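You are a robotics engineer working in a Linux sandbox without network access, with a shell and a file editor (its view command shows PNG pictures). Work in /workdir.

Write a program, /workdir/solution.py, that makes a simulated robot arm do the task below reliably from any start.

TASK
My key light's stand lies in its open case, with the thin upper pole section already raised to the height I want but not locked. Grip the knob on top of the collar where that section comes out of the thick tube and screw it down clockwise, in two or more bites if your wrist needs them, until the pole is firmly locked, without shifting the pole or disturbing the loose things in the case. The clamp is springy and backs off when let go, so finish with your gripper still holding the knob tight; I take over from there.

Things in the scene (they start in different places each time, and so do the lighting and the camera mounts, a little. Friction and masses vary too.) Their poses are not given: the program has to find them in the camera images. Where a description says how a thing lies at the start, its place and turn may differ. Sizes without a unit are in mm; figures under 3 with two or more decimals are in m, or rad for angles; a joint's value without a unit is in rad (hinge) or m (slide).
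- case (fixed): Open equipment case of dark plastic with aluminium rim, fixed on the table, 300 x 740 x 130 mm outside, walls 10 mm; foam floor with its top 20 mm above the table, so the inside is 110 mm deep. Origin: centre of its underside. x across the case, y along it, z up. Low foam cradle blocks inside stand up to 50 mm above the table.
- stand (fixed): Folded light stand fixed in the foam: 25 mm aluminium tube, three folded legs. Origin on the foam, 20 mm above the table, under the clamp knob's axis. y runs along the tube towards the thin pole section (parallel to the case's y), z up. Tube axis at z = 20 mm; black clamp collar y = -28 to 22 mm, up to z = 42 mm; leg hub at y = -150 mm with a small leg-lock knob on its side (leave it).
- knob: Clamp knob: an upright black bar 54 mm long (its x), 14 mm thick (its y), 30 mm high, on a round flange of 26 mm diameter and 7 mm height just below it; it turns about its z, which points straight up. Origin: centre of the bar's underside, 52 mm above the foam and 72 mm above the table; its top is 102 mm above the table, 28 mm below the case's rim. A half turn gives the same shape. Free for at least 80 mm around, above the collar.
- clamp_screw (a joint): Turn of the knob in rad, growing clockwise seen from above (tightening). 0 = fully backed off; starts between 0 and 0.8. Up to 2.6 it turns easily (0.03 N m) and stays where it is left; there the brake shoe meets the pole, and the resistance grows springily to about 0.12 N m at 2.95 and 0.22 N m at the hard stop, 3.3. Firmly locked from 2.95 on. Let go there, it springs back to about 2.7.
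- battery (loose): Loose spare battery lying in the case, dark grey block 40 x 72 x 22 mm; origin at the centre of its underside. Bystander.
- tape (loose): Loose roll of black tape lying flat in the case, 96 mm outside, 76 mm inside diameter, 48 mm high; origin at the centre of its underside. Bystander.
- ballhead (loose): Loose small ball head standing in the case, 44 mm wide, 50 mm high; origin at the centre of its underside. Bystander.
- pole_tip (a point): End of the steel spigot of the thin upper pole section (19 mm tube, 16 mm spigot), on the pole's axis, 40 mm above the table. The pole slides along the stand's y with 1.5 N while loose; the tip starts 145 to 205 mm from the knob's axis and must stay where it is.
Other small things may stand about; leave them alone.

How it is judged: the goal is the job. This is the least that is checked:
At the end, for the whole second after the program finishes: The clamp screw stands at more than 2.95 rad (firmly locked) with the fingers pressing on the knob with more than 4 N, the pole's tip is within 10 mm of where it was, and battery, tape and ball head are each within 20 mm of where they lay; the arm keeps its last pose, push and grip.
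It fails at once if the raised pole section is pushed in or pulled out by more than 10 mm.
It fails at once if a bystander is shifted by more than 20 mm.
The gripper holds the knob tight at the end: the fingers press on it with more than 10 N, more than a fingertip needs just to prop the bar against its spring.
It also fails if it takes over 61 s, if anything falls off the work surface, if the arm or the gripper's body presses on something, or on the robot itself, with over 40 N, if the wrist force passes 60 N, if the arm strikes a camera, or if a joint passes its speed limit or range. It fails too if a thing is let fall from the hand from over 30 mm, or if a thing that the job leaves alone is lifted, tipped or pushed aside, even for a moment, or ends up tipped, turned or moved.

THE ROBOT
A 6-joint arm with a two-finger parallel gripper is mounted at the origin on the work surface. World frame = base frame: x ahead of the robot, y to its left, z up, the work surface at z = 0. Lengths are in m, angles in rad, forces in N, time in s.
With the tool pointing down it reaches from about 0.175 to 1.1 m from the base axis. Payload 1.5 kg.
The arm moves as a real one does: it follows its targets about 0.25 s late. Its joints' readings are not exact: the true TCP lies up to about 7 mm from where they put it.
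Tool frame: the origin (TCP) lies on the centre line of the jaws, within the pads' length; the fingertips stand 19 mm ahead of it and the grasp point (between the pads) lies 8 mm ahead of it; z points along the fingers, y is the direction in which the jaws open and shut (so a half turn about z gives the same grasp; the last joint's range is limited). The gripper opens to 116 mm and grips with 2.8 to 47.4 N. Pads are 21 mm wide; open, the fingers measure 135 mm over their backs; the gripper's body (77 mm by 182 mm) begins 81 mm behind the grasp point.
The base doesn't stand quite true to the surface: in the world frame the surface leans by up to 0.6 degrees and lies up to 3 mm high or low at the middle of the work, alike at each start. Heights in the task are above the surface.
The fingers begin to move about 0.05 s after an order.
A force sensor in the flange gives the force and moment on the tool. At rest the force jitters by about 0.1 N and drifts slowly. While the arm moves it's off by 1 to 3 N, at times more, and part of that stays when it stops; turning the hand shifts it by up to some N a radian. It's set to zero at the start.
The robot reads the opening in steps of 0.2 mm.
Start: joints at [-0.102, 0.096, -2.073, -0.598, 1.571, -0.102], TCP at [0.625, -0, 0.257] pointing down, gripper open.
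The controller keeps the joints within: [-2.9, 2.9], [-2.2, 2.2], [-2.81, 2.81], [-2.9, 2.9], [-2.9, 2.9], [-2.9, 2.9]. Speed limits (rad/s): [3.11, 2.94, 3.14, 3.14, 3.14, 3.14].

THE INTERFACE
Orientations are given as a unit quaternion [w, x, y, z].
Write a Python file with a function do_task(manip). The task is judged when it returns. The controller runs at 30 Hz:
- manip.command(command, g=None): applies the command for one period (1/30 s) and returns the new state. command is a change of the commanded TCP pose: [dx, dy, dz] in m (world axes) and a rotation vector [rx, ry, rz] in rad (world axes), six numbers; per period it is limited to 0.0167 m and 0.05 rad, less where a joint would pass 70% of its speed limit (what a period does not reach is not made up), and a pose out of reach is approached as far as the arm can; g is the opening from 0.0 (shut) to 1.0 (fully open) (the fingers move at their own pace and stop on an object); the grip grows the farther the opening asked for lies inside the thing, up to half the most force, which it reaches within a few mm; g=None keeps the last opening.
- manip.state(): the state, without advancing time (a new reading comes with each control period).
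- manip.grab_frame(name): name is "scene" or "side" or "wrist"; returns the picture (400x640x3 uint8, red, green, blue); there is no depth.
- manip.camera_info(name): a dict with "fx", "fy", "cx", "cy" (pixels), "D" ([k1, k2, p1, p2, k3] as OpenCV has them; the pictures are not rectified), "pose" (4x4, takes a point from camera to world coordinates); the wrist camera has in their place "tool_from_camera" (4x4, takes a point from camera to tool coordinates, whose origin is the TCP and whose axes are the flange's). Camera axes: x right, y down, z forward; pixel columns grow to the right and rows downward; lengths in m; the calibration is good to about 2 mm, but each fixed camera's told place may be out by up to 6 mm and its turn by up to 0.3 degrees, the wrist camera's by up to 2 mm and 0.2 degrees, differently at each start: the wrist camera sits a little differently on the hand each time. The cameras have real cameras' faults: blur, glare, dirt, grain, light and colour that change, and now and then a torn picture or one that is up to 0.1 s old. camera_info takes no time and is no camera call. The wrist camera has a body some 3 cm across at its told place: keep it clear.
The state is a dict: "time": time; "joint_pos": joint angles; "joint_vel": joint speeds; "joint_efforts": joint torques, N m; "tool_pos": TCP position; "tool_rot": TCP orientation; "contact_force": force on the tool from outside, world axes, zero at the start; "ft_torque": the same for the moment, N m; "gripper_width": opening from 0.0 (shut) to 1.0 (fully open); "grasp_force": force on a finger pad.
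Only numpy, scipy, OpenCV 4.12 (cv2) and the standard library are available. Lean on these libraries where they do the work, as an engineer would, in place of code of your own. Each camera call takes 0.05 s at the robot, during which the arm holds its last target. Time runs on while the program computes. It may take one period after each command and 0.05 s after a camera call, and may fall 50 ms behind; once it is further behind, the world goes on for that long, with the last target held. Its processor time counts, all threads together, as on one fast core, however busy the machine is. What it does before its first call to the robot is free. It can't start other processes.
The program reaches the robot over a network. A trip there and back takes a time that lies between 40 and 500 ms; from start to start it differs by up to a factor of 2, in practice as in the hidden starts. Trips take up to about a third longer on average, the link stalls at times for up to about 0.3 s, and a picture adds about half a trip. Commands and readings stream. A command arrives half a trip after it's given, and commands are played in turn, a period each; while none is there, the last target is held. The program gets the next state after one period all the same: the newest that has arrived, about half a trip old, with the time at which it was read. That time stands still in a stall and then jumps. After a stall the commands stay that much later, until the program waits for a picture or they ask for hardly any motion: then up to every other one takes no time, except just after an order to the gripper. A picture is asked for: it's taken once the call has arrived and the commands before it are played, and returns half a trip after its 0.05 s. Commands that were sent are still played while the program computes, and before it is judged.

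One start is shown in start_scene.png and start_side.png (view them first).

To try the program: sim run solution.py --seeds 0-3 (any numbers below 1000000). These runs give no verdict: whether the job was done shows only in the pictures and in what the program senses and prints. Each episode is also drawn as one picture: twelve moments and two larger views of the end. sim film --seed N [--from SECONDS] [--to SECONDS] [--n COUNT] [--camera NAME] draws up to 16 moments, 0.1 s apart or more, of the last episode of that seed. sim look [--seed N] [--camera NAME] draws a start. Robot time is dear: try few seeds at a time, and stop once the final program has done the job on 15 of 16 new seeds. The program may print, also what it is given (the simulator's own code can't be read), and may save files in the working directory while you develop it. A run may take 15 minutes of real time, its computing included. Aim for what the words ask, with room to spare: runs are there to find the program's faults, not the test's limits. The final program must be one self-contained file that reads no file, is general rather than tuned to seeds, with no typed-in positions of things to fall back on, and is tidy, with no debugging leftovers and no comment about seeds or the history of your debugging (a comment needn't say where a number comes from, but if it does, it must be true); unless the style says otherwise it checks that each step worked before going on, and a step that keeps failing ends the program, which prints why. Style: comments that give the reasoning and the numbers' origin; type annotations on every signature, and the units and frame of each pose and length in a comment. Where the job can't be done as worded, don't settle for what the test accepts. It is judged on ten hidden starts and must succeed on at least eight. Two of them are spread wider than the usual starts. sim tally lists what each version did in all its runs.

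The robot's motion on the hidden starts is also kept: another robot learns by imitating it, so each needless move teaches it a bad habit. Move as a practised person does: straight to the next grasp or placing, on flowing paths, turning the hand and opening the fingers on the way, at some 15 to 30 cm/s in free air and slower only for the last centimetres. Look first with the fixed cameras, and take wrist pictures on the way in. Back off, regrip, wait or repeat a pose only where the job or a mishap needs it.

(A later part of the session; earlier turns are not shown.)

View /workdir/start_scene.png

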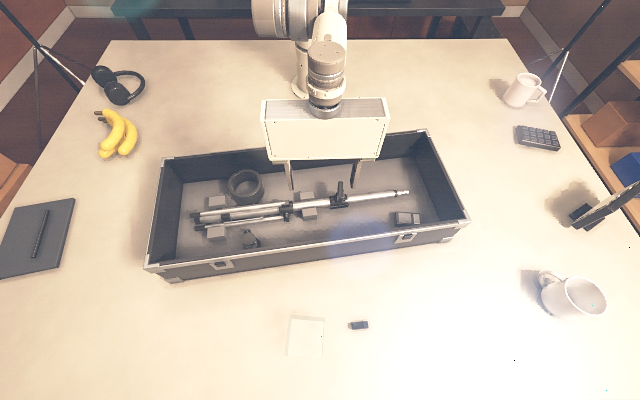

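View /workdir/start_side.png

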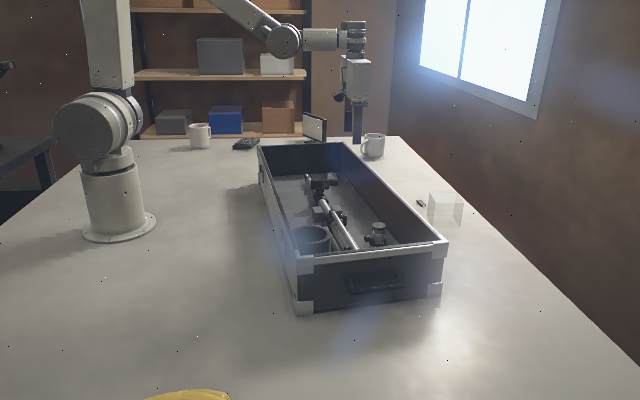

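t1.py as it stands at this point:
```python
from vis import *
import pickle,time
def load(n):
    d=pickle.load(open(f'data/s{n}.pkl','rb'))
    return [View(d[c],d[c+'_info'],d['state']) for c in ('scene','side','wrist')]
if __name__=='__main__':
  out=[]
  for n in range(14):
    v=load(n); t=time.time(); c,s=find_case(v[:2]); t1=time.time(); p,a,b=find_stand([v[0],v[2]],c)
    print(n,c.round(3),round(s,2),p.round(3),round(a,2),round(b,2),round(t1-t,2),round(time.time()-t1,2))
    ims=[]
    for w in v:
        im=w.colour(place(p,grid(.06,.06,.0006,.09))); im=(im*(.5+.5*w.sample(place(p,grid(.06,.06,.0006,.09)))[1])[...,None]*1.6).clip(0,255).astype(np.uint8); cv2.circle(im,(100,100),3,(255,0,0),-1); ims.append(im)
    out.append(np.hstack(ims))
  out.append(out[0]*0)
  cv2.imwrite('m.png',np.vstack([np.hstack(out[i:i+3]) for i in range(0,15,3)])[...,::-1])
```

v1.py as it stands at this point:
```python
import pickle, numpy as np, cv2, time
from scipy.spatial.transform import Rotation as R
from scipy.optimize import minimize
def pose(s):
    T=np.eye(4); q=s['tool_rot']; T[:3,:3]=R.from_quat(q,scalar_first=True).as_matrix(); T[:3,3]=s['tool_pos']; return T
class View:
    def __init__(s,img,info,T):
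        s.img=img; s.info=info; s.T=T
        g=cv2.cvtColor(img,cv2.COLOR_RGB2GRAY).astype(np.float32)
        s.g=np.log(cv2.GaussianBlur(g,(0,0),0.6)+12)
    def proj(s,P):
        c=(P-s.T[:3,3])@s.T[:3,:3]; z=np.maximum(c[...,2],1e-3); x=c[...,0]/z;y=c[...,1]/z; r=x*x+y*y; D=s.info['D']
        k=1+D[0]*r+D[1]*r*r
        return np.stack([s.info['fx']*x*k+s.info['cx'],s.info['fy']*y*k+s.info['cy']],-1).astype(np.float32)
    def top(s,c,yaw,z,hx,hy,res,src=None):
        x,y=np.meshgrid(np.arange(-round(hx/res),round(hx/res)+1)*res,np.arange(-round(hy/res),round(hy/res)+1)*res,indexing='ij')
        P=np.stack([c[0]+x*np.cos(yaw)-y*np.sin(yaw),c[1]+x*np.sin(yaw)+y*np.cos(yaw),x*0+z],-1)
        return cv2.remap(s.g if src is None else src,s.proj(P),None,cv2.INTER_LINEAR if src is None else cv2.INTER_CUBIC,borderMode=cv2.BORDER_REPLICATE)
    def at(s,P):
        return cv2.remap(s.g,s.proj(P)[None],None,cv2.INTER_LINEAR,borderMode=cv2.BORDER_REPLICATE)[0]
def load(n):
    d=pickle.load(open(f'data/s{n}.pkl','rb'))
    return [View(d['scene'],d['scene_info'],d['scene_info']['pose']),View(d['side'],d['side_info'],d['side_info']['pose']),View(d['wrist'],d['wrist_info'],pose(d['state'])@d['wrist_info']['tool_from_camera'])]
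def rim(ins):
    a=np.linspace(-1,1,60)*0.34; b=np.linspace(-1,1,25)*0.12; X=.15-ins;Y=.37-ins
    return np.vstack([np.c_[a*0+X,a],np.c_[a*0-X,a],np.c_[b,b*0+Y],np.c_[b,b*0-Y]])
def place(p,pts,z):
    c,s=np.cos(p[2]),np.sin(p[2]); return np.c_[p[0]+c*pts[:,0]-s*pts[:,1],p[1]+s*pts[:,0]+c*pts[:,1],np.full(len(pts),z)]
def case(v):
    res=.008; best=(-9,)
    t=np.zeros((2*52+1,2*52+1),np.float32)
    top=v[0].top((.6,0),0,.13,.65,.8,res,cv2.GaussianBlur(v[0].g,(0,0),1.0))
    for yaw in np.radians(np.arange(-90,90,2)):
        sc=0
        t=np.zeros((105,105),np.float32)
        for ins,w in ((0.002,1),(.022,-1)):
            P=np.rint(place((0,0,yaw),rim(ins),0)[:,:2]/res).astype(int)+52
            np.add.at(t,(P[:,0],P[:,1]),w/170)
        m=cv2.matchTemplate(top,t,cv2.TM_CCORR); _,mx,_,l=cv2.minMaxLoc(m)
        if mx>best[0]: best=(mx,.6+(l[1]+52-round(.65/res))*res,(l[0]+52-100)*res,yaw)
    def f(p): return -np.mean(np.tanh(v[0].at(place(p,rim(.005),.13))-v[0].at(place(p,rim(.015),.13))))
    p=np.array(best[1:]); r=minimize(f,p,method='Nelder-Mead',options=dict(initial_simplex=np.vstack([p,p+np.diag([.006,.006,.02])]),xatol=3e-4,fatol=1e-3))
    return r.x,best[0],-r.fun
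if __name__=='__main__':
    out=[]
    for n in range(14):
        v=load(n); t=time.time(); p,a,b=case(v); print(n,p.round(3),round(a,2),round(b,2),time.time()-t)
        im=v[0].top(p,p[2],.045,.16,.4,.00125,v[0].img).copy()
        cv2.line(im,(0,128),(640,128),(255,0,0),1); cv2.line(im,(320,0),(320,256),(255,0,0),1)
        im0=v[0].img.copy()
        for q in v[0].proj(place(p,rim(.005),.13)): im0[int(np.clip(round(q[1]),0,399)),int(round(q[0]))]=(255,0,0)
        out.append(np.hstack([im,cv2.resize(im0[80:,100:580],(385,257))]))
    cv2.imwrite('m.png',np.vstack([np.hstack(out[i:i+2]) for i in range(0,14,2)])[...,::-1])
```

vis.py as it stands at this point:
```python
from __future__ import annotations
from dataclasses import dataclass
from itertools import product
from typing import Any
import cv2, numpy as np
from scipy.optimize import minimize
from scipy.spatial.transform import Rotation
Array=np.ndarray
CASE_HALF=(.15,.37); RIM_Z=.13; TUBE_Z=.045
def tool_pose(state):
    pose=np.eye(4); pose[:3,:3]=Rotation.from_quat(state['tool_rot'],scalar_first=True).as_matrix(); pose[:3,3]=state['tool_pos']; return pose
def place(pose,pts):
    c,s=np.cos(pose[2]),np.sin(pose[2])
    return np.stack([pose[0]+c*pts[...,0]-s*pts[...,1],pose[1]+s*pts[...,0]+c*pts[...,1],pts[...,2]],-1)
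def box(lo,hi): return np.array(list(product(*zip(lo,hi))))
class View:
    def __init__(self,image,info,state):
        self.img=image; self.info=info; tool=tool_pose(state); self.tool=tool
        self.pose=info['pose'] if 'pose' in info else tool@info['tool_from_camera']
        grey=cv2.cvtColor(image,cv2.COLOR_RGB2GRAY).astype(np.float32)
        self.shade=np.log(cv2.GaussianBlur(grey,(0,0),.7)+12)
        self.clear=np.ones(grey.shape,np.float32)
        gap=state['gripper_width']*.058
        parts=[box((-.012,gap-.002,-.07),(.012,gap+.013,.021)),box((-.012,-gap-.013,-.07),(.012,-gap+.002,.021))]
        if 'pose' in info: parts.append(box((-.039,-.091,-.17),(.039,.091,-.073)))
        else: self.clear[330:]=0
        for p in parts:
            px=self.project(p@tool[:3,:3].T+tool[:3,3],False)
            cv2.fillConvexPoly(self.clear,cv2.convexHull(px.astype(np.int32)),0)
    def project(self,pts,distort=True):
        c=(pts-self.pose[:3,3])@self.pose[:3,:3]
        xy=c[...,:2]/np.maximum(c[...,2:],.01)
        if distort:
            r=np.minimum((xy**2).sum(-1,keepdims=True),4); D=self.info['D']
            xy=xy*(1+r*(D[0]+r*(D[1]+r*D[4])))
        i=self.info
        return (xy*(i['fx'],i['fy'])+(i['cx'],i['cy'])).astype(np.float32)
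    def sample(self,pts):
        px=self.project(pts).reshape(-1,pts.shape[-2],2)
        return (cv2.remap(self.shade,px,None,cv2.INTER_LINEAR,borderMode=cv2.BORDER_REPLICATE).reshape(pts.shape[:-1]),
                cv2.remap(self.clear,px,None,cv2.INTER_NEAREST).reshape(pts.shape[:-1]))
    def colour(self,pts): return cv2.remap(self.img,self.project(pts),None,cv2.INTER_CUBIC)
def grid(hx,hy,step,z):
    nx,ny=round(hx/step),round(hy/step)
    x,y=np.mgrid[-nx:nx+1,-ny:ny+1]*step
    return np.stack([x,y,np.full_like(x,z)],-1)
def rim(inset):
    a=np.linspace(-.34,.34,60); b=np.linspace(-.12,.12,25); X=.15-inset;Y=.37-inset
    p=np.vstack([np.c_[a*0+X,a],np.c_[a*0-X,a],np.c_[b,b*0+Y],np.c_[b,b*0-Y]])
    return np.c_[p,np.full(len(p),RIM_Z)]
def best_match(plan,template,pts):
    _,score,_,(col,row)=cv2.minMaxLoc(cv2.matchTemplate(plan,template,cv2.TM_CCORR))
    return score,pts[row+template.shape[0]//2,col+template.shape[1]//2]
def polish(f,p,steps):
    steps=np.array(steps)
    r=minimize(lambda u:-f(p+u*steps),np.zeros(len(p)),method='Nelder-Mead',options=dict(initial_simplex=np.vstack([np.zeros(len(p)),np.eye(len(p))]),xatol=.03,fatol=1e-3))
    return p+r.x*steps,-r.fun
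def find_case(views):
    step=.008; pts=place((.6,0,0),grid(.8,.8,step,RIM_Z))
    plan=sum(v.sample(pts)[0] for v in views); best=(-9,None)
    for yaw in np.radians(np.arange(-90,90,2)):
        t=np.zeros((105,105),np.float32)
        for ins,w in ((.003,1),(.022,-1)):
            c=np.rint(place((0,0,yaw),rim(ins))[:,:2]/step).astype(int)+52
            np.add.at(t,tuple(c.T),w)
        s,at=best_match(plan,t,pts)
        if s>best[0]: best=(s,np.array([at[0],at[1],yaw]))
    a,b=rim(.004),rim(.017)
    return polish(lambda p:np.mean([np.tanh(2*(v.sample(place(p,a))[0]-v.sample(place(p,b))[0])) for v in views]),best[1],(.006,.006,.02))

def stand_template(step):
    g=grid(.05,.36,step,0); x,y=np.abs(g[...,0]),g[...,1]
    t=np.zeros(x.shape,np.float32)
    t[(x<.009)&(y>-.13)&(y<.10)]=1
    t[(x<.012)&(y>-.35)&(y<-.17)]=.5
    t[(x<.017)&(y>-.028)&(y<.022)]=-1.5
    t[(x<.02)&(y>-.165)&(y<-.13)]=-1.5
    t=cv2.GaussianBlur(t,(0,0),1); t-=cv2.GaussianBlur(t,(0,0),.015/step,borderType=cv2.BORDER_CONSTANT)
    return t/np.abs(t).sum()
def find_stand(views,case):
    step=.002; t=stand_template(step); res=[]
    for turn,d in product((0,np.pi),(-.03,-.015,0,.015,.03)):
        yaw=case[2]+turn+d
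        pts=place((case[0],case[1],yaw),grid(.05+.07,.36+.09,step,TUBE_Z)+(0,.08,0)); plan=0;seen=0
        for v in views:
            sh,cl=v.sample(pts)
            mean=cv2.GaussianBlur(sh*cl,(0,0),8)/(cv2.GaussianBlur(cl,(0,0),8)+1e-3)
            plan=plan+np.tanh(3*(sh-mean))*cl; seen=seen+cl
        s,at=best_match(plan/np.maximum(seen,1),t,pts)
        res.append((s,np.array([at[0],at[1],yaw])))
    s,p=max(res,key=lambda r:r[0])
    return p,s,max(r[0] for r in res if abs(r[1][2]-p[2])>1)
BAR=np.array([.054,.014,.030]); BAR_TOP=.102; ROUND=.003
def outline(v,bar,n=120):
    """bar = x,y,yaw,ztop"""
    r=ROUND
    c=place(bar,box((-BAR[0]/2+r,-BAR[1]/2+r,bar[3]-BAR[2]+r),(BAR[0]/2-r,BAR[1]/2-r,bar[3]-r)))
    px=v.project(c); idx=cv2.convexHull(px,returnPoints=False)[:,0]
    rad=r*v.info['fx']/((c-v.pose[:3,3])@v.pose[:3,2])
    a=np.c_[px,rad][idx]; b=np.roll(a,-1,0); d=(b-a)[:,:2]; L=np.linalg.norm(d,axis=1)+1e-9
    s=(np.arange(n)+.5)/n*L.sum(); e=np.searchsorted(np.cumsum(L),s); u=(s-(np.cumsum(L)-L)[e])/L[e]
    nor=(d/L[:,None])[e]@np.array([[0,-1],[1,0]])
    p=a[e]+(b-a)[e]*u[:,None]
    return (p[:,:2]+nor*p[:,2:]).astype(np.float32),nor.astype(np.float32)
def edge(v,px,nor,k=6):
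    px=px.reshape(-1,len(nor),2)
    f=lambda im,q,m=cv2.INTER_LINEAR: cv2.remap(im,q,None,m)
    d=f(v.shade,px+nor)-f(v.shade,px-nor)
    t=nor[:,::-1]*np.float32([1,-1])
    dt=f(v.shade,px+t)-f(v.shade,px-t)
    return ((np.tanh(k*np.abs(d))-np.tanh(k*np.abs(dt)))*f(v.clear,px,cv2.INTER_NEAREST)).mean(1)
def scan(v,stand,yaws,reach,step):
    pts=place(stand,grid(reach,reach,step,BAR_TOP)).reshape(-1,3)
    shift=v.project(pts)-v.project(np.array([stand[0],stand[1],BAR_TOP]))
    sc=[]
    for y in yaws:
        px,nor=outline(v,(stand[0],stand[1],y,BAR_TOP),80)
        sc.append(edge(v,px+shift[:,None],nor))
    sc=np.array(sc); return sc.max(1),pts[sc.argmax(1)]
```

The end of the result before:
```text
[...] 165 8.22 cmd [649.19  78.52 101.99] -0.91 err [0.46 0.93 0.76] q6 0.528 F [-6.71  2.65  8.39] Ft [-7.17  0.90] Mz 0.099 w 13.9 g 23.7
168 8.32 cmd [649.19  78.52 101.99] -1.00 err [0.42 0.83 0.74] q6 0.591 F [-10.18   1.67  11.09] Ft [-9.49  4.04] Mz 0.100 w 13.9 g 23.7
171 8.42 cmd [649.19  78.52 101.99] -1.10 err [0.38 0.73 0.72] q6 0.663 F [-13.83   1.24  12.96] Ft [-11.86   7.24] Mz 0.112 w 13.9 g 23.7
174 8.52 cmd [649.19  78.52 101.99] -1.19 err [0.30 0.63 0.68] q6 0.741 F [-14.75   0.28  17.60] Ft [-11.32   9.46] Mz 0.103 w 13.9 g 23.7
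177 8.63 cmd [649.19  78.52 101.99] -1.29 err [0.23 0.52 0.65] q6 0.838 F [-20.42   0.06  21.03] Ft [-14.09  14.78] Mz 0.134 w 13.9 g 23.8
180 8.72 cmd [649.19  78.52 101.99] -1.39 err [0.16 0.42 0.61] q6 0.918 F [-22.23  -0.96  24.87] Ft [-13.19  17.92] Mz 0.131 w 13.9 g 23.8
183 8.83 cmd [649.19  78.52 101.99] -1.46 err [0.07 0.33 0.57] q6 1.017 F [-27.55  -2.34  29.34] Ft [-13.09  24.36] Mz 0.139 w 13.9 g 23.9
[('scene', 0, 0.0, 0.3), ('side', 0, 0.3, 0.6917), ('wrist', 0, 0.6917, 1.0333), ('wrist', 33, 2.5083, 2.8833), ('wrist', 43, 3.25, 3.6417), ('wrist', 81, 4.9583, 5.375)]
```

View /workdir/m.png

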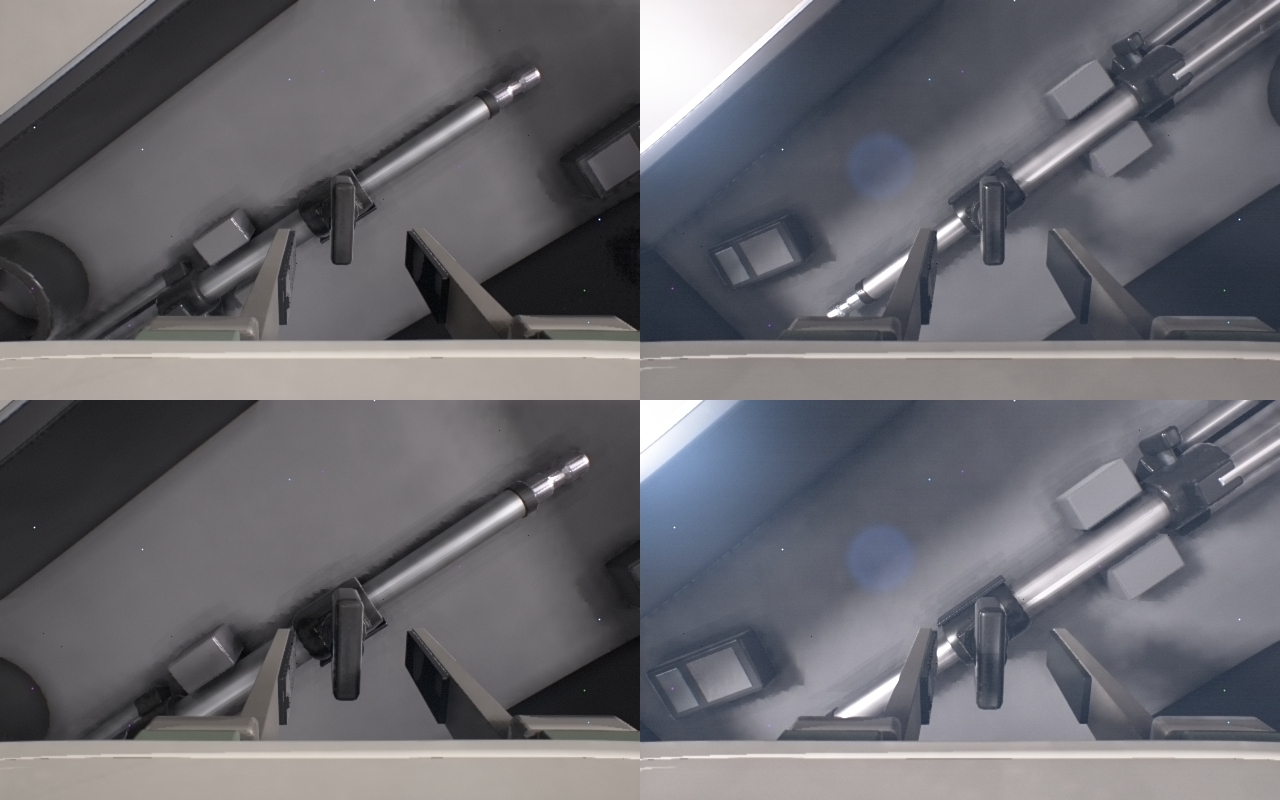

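```bash
cd /workdir; cat > t3.py <<'E'
from vis import *
import pickle
rows=[]
for n in (3,9):
    f=pickle.load(open(f'data/a{n}.pkl','rb'))['frames'][4]
    v=View(f[1],f[2],f[3]); k=5; x0,y0=250,160
    im=cv2.resize(v.img[y0:y0+180,x0:x0+240],None,fx=k,fy=k,interpolation=cv2.INTER_CUBIC); im=cv2.convertScaleAbs(im,alpha=1.5)
    gap=f[3]['gripper_width']*.058
    for sx,sy,z,t in product((-1,1),(-1,1),(.019,-.02),(0,.005)):
        p=v.project(v.tool[:3,:3]@np.array([sx*.0105,sy*(gap+t),z])+v.tool[:3,3])
        cv2.circle(im,tuple(np.rint((p-(x0,y0)+.5)*k-.5).astype(int)),3,(255,0,0),-1)
    rows.append(im)
cv2.imwrite('m.png',np.vstack(rows)[...,::-1])
E
python3 t3.py
```

View /workdir/m.png

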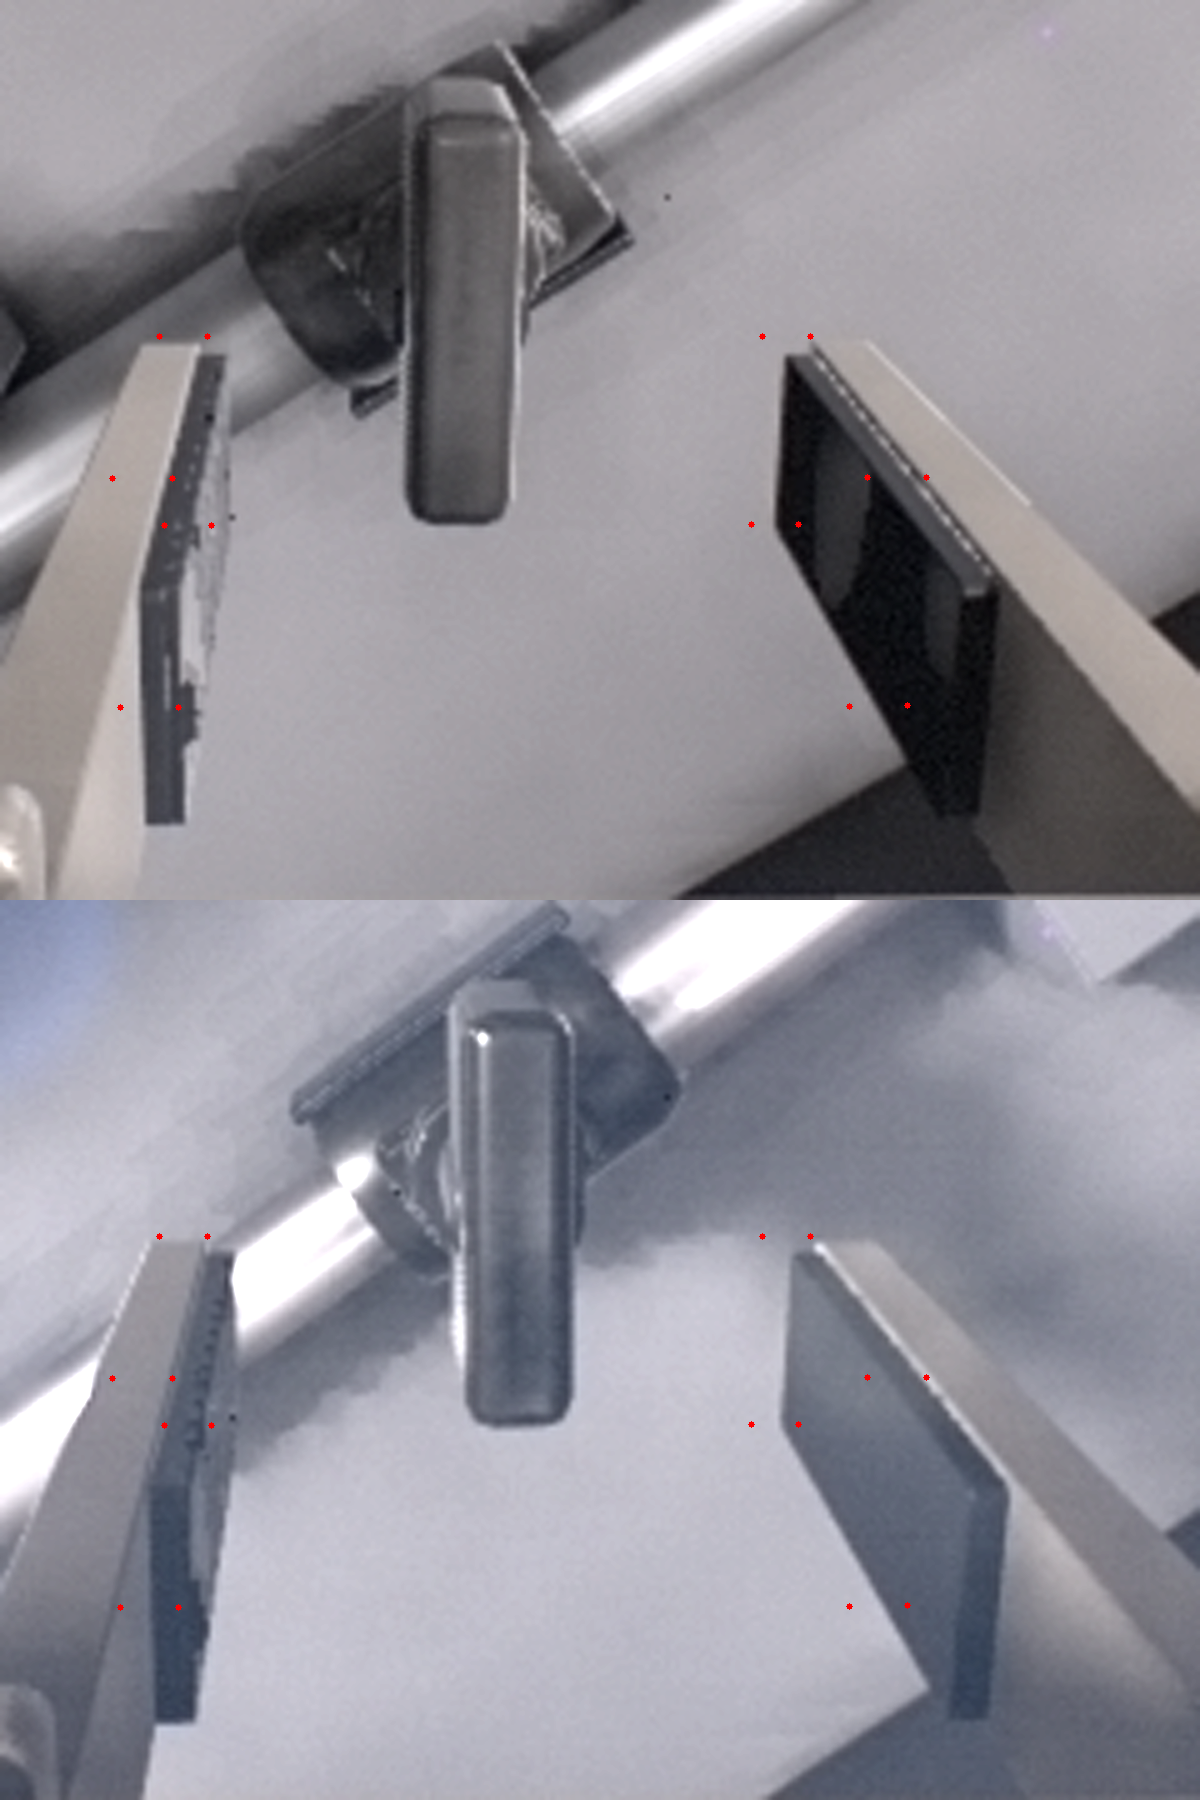

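```bash
cd /workdir; cat > t4.py <<'E'
from vis import *
import pickle
from t1 import load
from scipy.optimize import least_squares
V=[]
for n in range(14):
    d=pickle.load(open(f'data/s{n}.pkl','rb')); v=View(d['wrist'],d['wrist_info'],d['state']); v.gap=d['state']['gripper_width']*.058; V.append([v])
for n in (3,9):
    for f in pickle.load(open(f'data/a{n}.pkl','rb'))['frames'][4:6]:
        v=View(f[1],f[2],f[3]); v.gap=f[3]['gripper_width']*.058; V[n].append(v)
def lines(gap,G):
    th,root,tipw,fx,dg=G; L=[]; w=.0105; t=.019; g0=gap+dg
    for s in (-1,1):
        L+=[((w,s*g0,t),(-w,s*g0,t),12),((w,s*g0,t),(w,s*(g0+th),t),3),((w+fx,s*(g0+th),t),(w+fx,s*(g0+tipw),t),6),((w,s*(g0+th),t),(w,s*(g0+th),root),16),((-w,s*g0,t),(-w,s*g0,root),16),((w,s*(g0+th),root),(-w,s*(g0+th),root),8),((-w,s*g0,root),(-w,s*(g0+th),root),4)]
    return L
def model(v,off,G):
    P=[];N=[]
    for a,b,n in lines(v.gap,G):
        a,b=np.array(a),np.array(b); p=a+(b-a)*((np.arange(n)+.5)/n*.9+.05)[:,None]-off
        px=v.project(p@v.tool[:3,:3].T+v.tool[:3,3]); d=px[-1]-px[0]; d/=np.linalg.norm(d); P.append(px); N.append(np.tile([d[1],-d[0]],(n,1)))
    return np.vstack(P).astype(np.float32),np.vstack(N).astype(np.float32)
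def sc(vs,off,G): return np.mean([edge(v,*model(v,off,G),k=3)[0] for v in vs])
for vs in V:
    for v in vs: v.clear[:]=1
G=np.array([.0027,-.035,.0085,.0005,0])
offs=[]
for vs in V:
    c=[np.array([x,y,z]) for x in np.arange(-.003,.0031,.001) for y in np.arange(-.005,.0021,.001) for z in (0,)]
    o=max(c,key=lambda o:sc(vs[:1],o,G)); offs.append(o)
for it in range(3):
    r=[polish(lambda o:sc(vs,o,G),o,(.0005,.0005,.001)) for vs,o in zip(V,offs)]; offs=[x[0] for x in r]
    G,s=polish(lambda G:np.mean([sc(vs,o,G) for vs,o in zip(V,offs)]),G,(.0003,.002,.0005,.0003,.0002)); print(G*1000,s)
for i,x in enumerate(r): print(i,(x[0]*1000).round(2),round(x[1],2))
ims=[]
for v,o in ((V[3][1],offs[3]),(V[9][1],offs[9]),(V[3][0],offs[3]),(V[6][0],offs[6])):
    k=3;x0,y0=200,215;im=cv2.convertScaleAbs(cv2.resize(v.img[y0:y0+125,x0:x0+340],None,fx=k*1.5,fy=k*1.5,interpolation=cv2.INTER_CUBIC),alpha=1.5)
    for p in model(v,o,G)[0]: cv2.circle(im,tuple(np.rint((p-(x0,y0)+.5)*k*1.5-.5).astype(int)),2,(255,0,0),-1)
    ims.append(im)
cv2.imwrite('m.png',np.vstack(ims)[...,::-1])
E
python3 t4.py
```

View /workdir/m.png

```text
[  2.52985194 -35.26626609   7.91960886   0.77138075   0.08290841] 0.46757838129997253
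[  2.52965176 -35.26679684   7.88184499   0.77156923   0.08278411] 0.4733092486858368
[  2.52944547 -35.26651358   6.90989501   0.77327658   0.08294876] 0.4746657907962799
0 [ 1.77 -2.72  2.68] 0.49
1 [ 0.91 -0.57  2.07] 0.5
2 [ 2.47 -2.03  0.61] 0.4
3 [ 0.03 -2.19  2.93] 0.53
4 [ 0.42 -2.13  0.42] 0.47
5 [-0.73 -2.17  1.83] 0.44
6 [ 0.71 -2.77  4.  ] 0.38
7 [ 0.87 -1.89  2.03] 0.57
8 [ 1.44 -1.42  1.48] 0.34
9 [ 0.47 -2.72  2.4 ] 0.47
10 [ 1.82 -0.87  0.86] 0.6
11 [ 2.25 -2.67  1.23] 0.52
12 [-0.   -1.26  1.69] 0.41
13 [ 0.66 -3.09  3.03] 0.51
```

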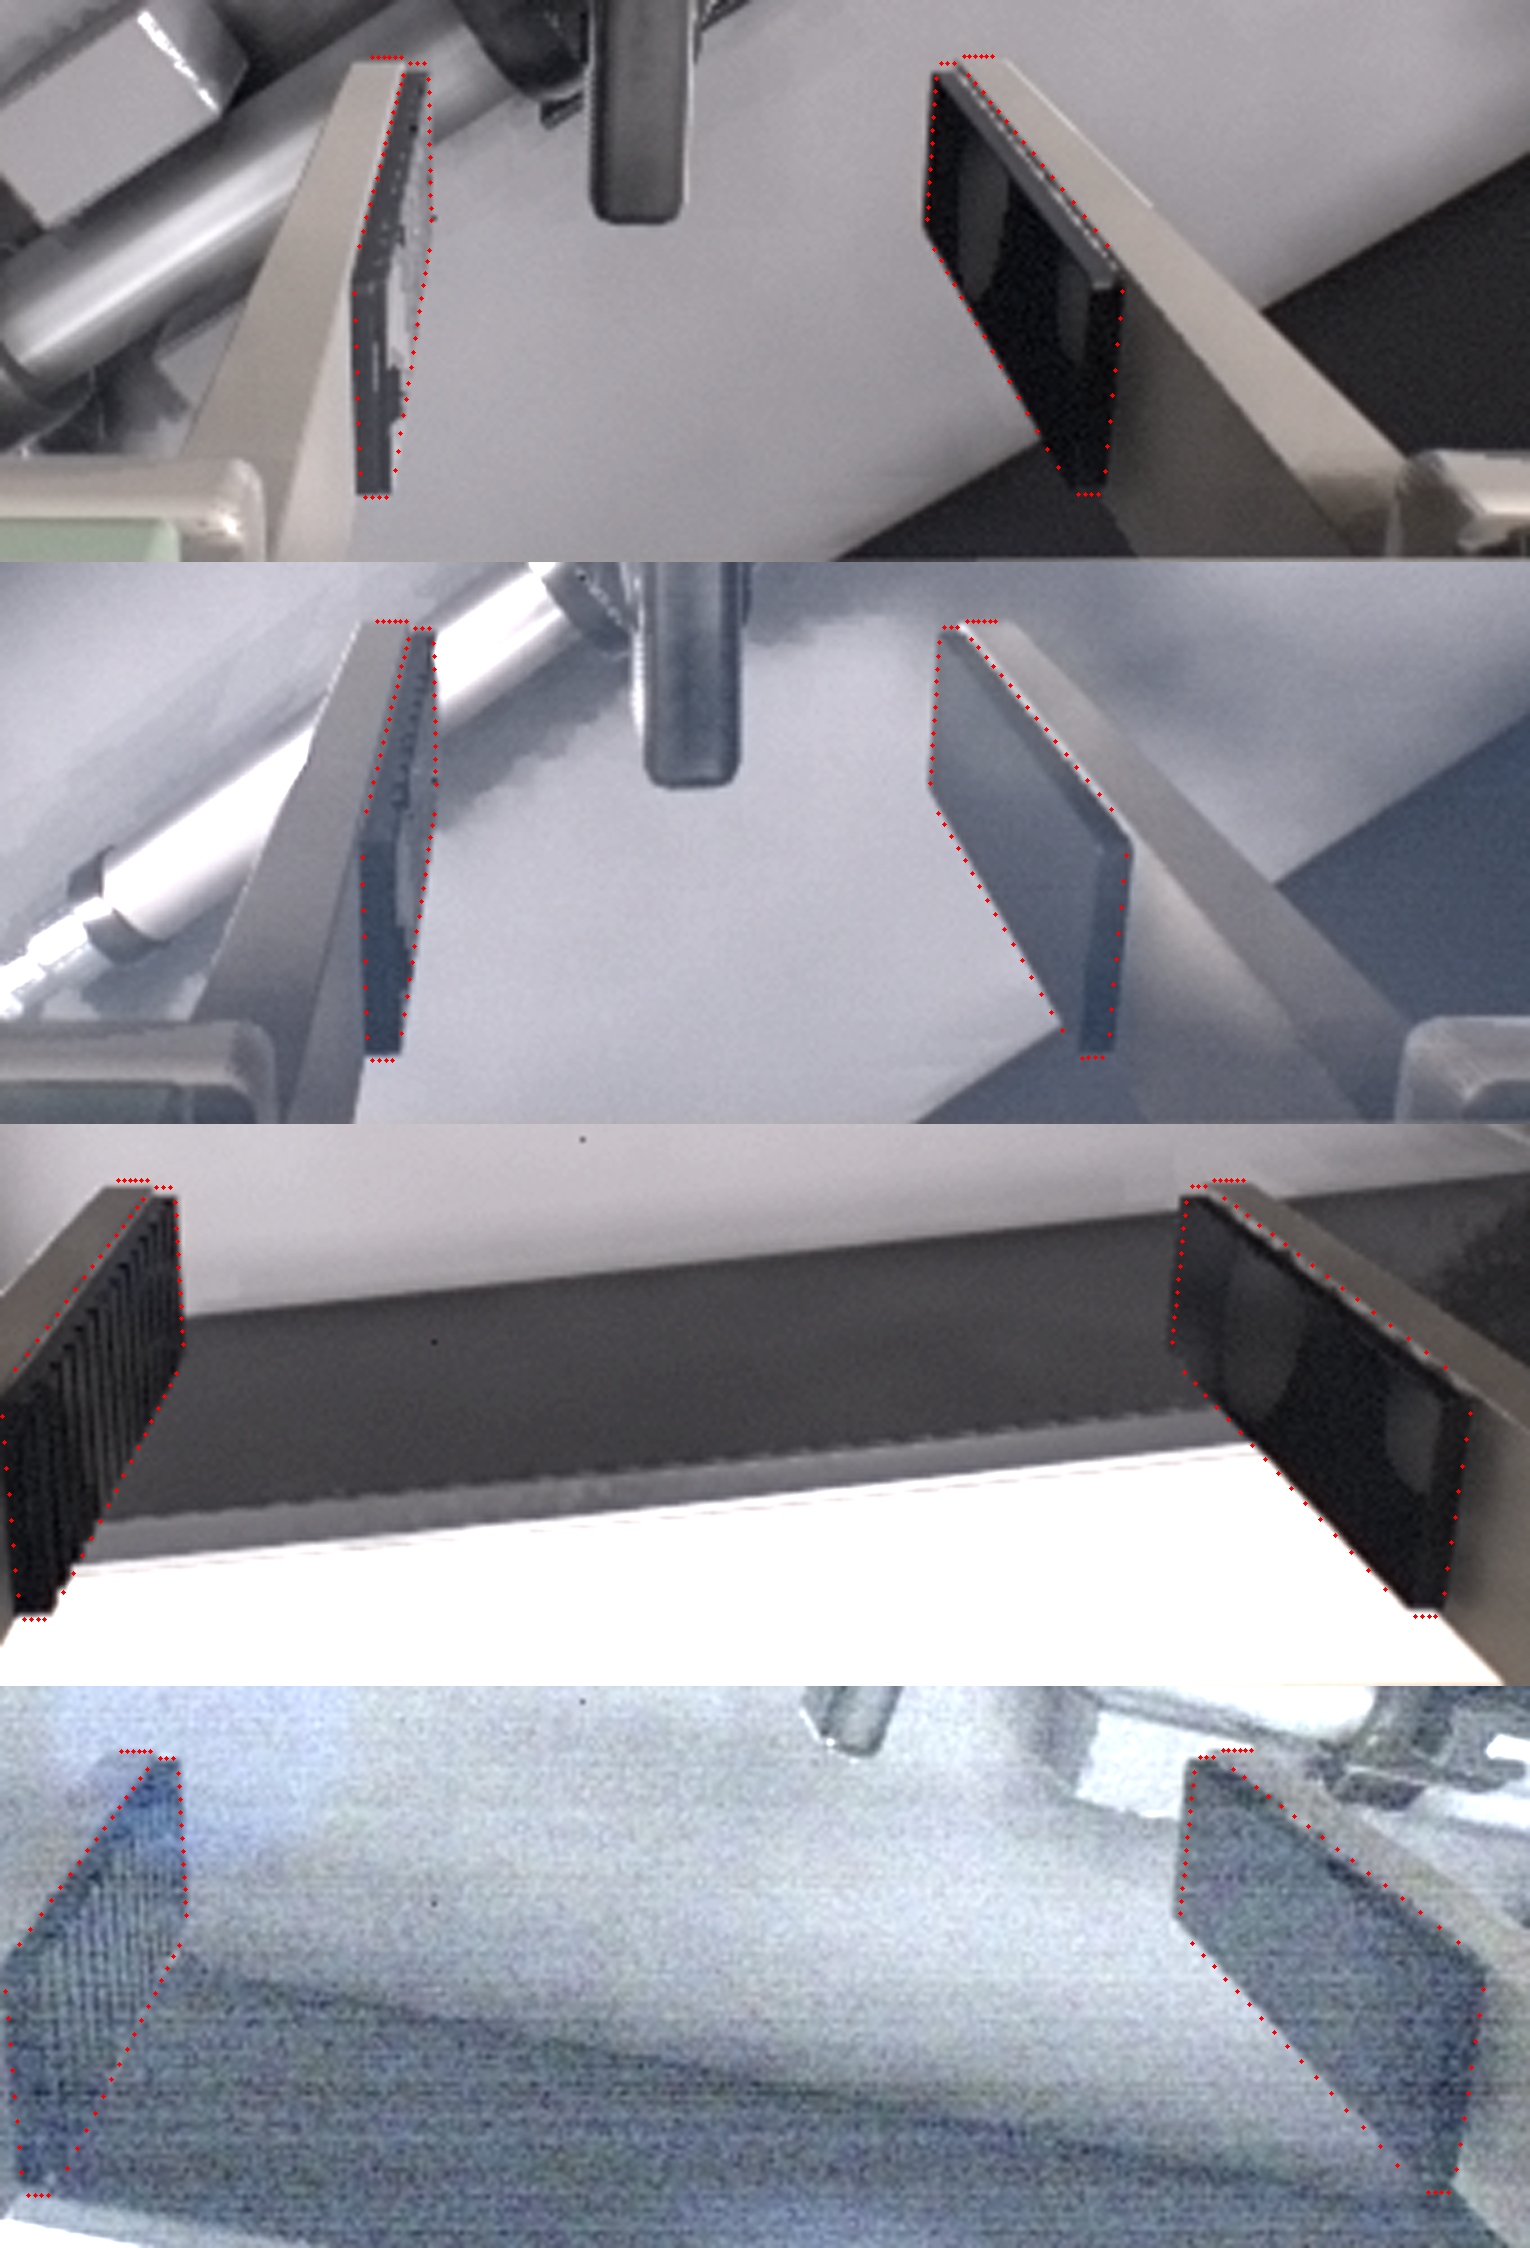

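```bash
cd /workdir; python3 - <<'E'
s=open('vis.py').read()
s=s.replace("""        self.clear=np.ones""","""        g=cv2.GaussianBlur(grey,(0,0),.7); self.lin=g/(cv2.GaussianBlur(g,(0,0),8)+12)
        self.clear=np.ones""")
s+='''
def edge(v,px,nor,k=10):
    px=px.reshape(-1,len(nor),2)
    f=lambda im,q,m=cv2.INTER_LINEAR: cv2.remap(im,q,None,m)
    d=f(v.lin,px+nor)-f(v.lin,px-nor)
    t=nor[:,::-1]*np.float32([1,-1])
    dt=f(v.lin,px+t)-f(v.lin,px-t)
    return ((np.log1p(k*np.abs(d))-np.log1p(k*np.abs(dt)))*f(v.clear,px,cv2.INTER_NEAREST)).mean(1)
'''
open('vis.py','w').write(s)
s=open('t4.py').read()
s=s.replace("th,root,tipw,fx,dg=G; L=[]; w=.0105; t=.019; g0=gap+dg","th,root,w,fx,dg=G; L=[]; t=.019; g0=gap+dg; tipw=.008").replace(".0085,.0005,0]",".0098,.0008,0]").replace(",k=3","")
s=s.replace("for it in range(3)","for it in range(8)")
open('t4.py','w').write(s)
E
python3 t4.py
```

View /workdir/m.png

```text
[  2.97211637 -35.51592077   9.48107317   1.52262294  -0.19274298] 0.9597340822219849
[  2.97163715 -35.62586196   9.4849597    1.57108491  -0.22771226] 1.0053741931915283
[  2.97163715 -35.62586196   9.4849597    1.57108491  -0.22771226] 1.0089733600616455
[  2.97163715 -35.62586196   9.4849597    1.57108491  -0.22771226] 1.0102912187576294
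[  2.97163715 -35.62586196   9.4849597    1.57108491  -0.22771226] 1.010409951210022
[  2.97163715 -35.62586196   9.4849597    1.57108491  -0.22771226] 1.0105234384536743
[  2.97163715 -35.62586196   9.4849597    1.57108491  -0.22771226] 1.0105435848236084
[  2.97163715 -35.62586196   9.4849597    1.57108491  -0.22771226] 1.0105546712875366
0 [ 1.49 -2.68  2.51] 0.98
1 [ 1.   -0.55  2.47] 1.02
2 [ 1.8  -2.27  1.95] 0.88
3 [ 0.41 -1.96  2.87] 1.11
4 [ 0.02 -2.01  0.51] 1.12
5 [-1.28 -2.33  1.65] 0.9
6 [ 0.47 -2.48  3.85] 0.69
7 [ 0.46 -1.58  2.48] 1.25
8 [ 0.85 -1.32  2.83] 0.74
9 [ 0.27 -2.74  2.97] 1.01
10 [ 1.48 -0.82  0.87] 1.18
11 [ 1.77 -2.55  1.65] 1.23
12 [-0.31 -1.75  3.64] 0.88
13 [ 0.44 -3.02  3.14] 1.17
```

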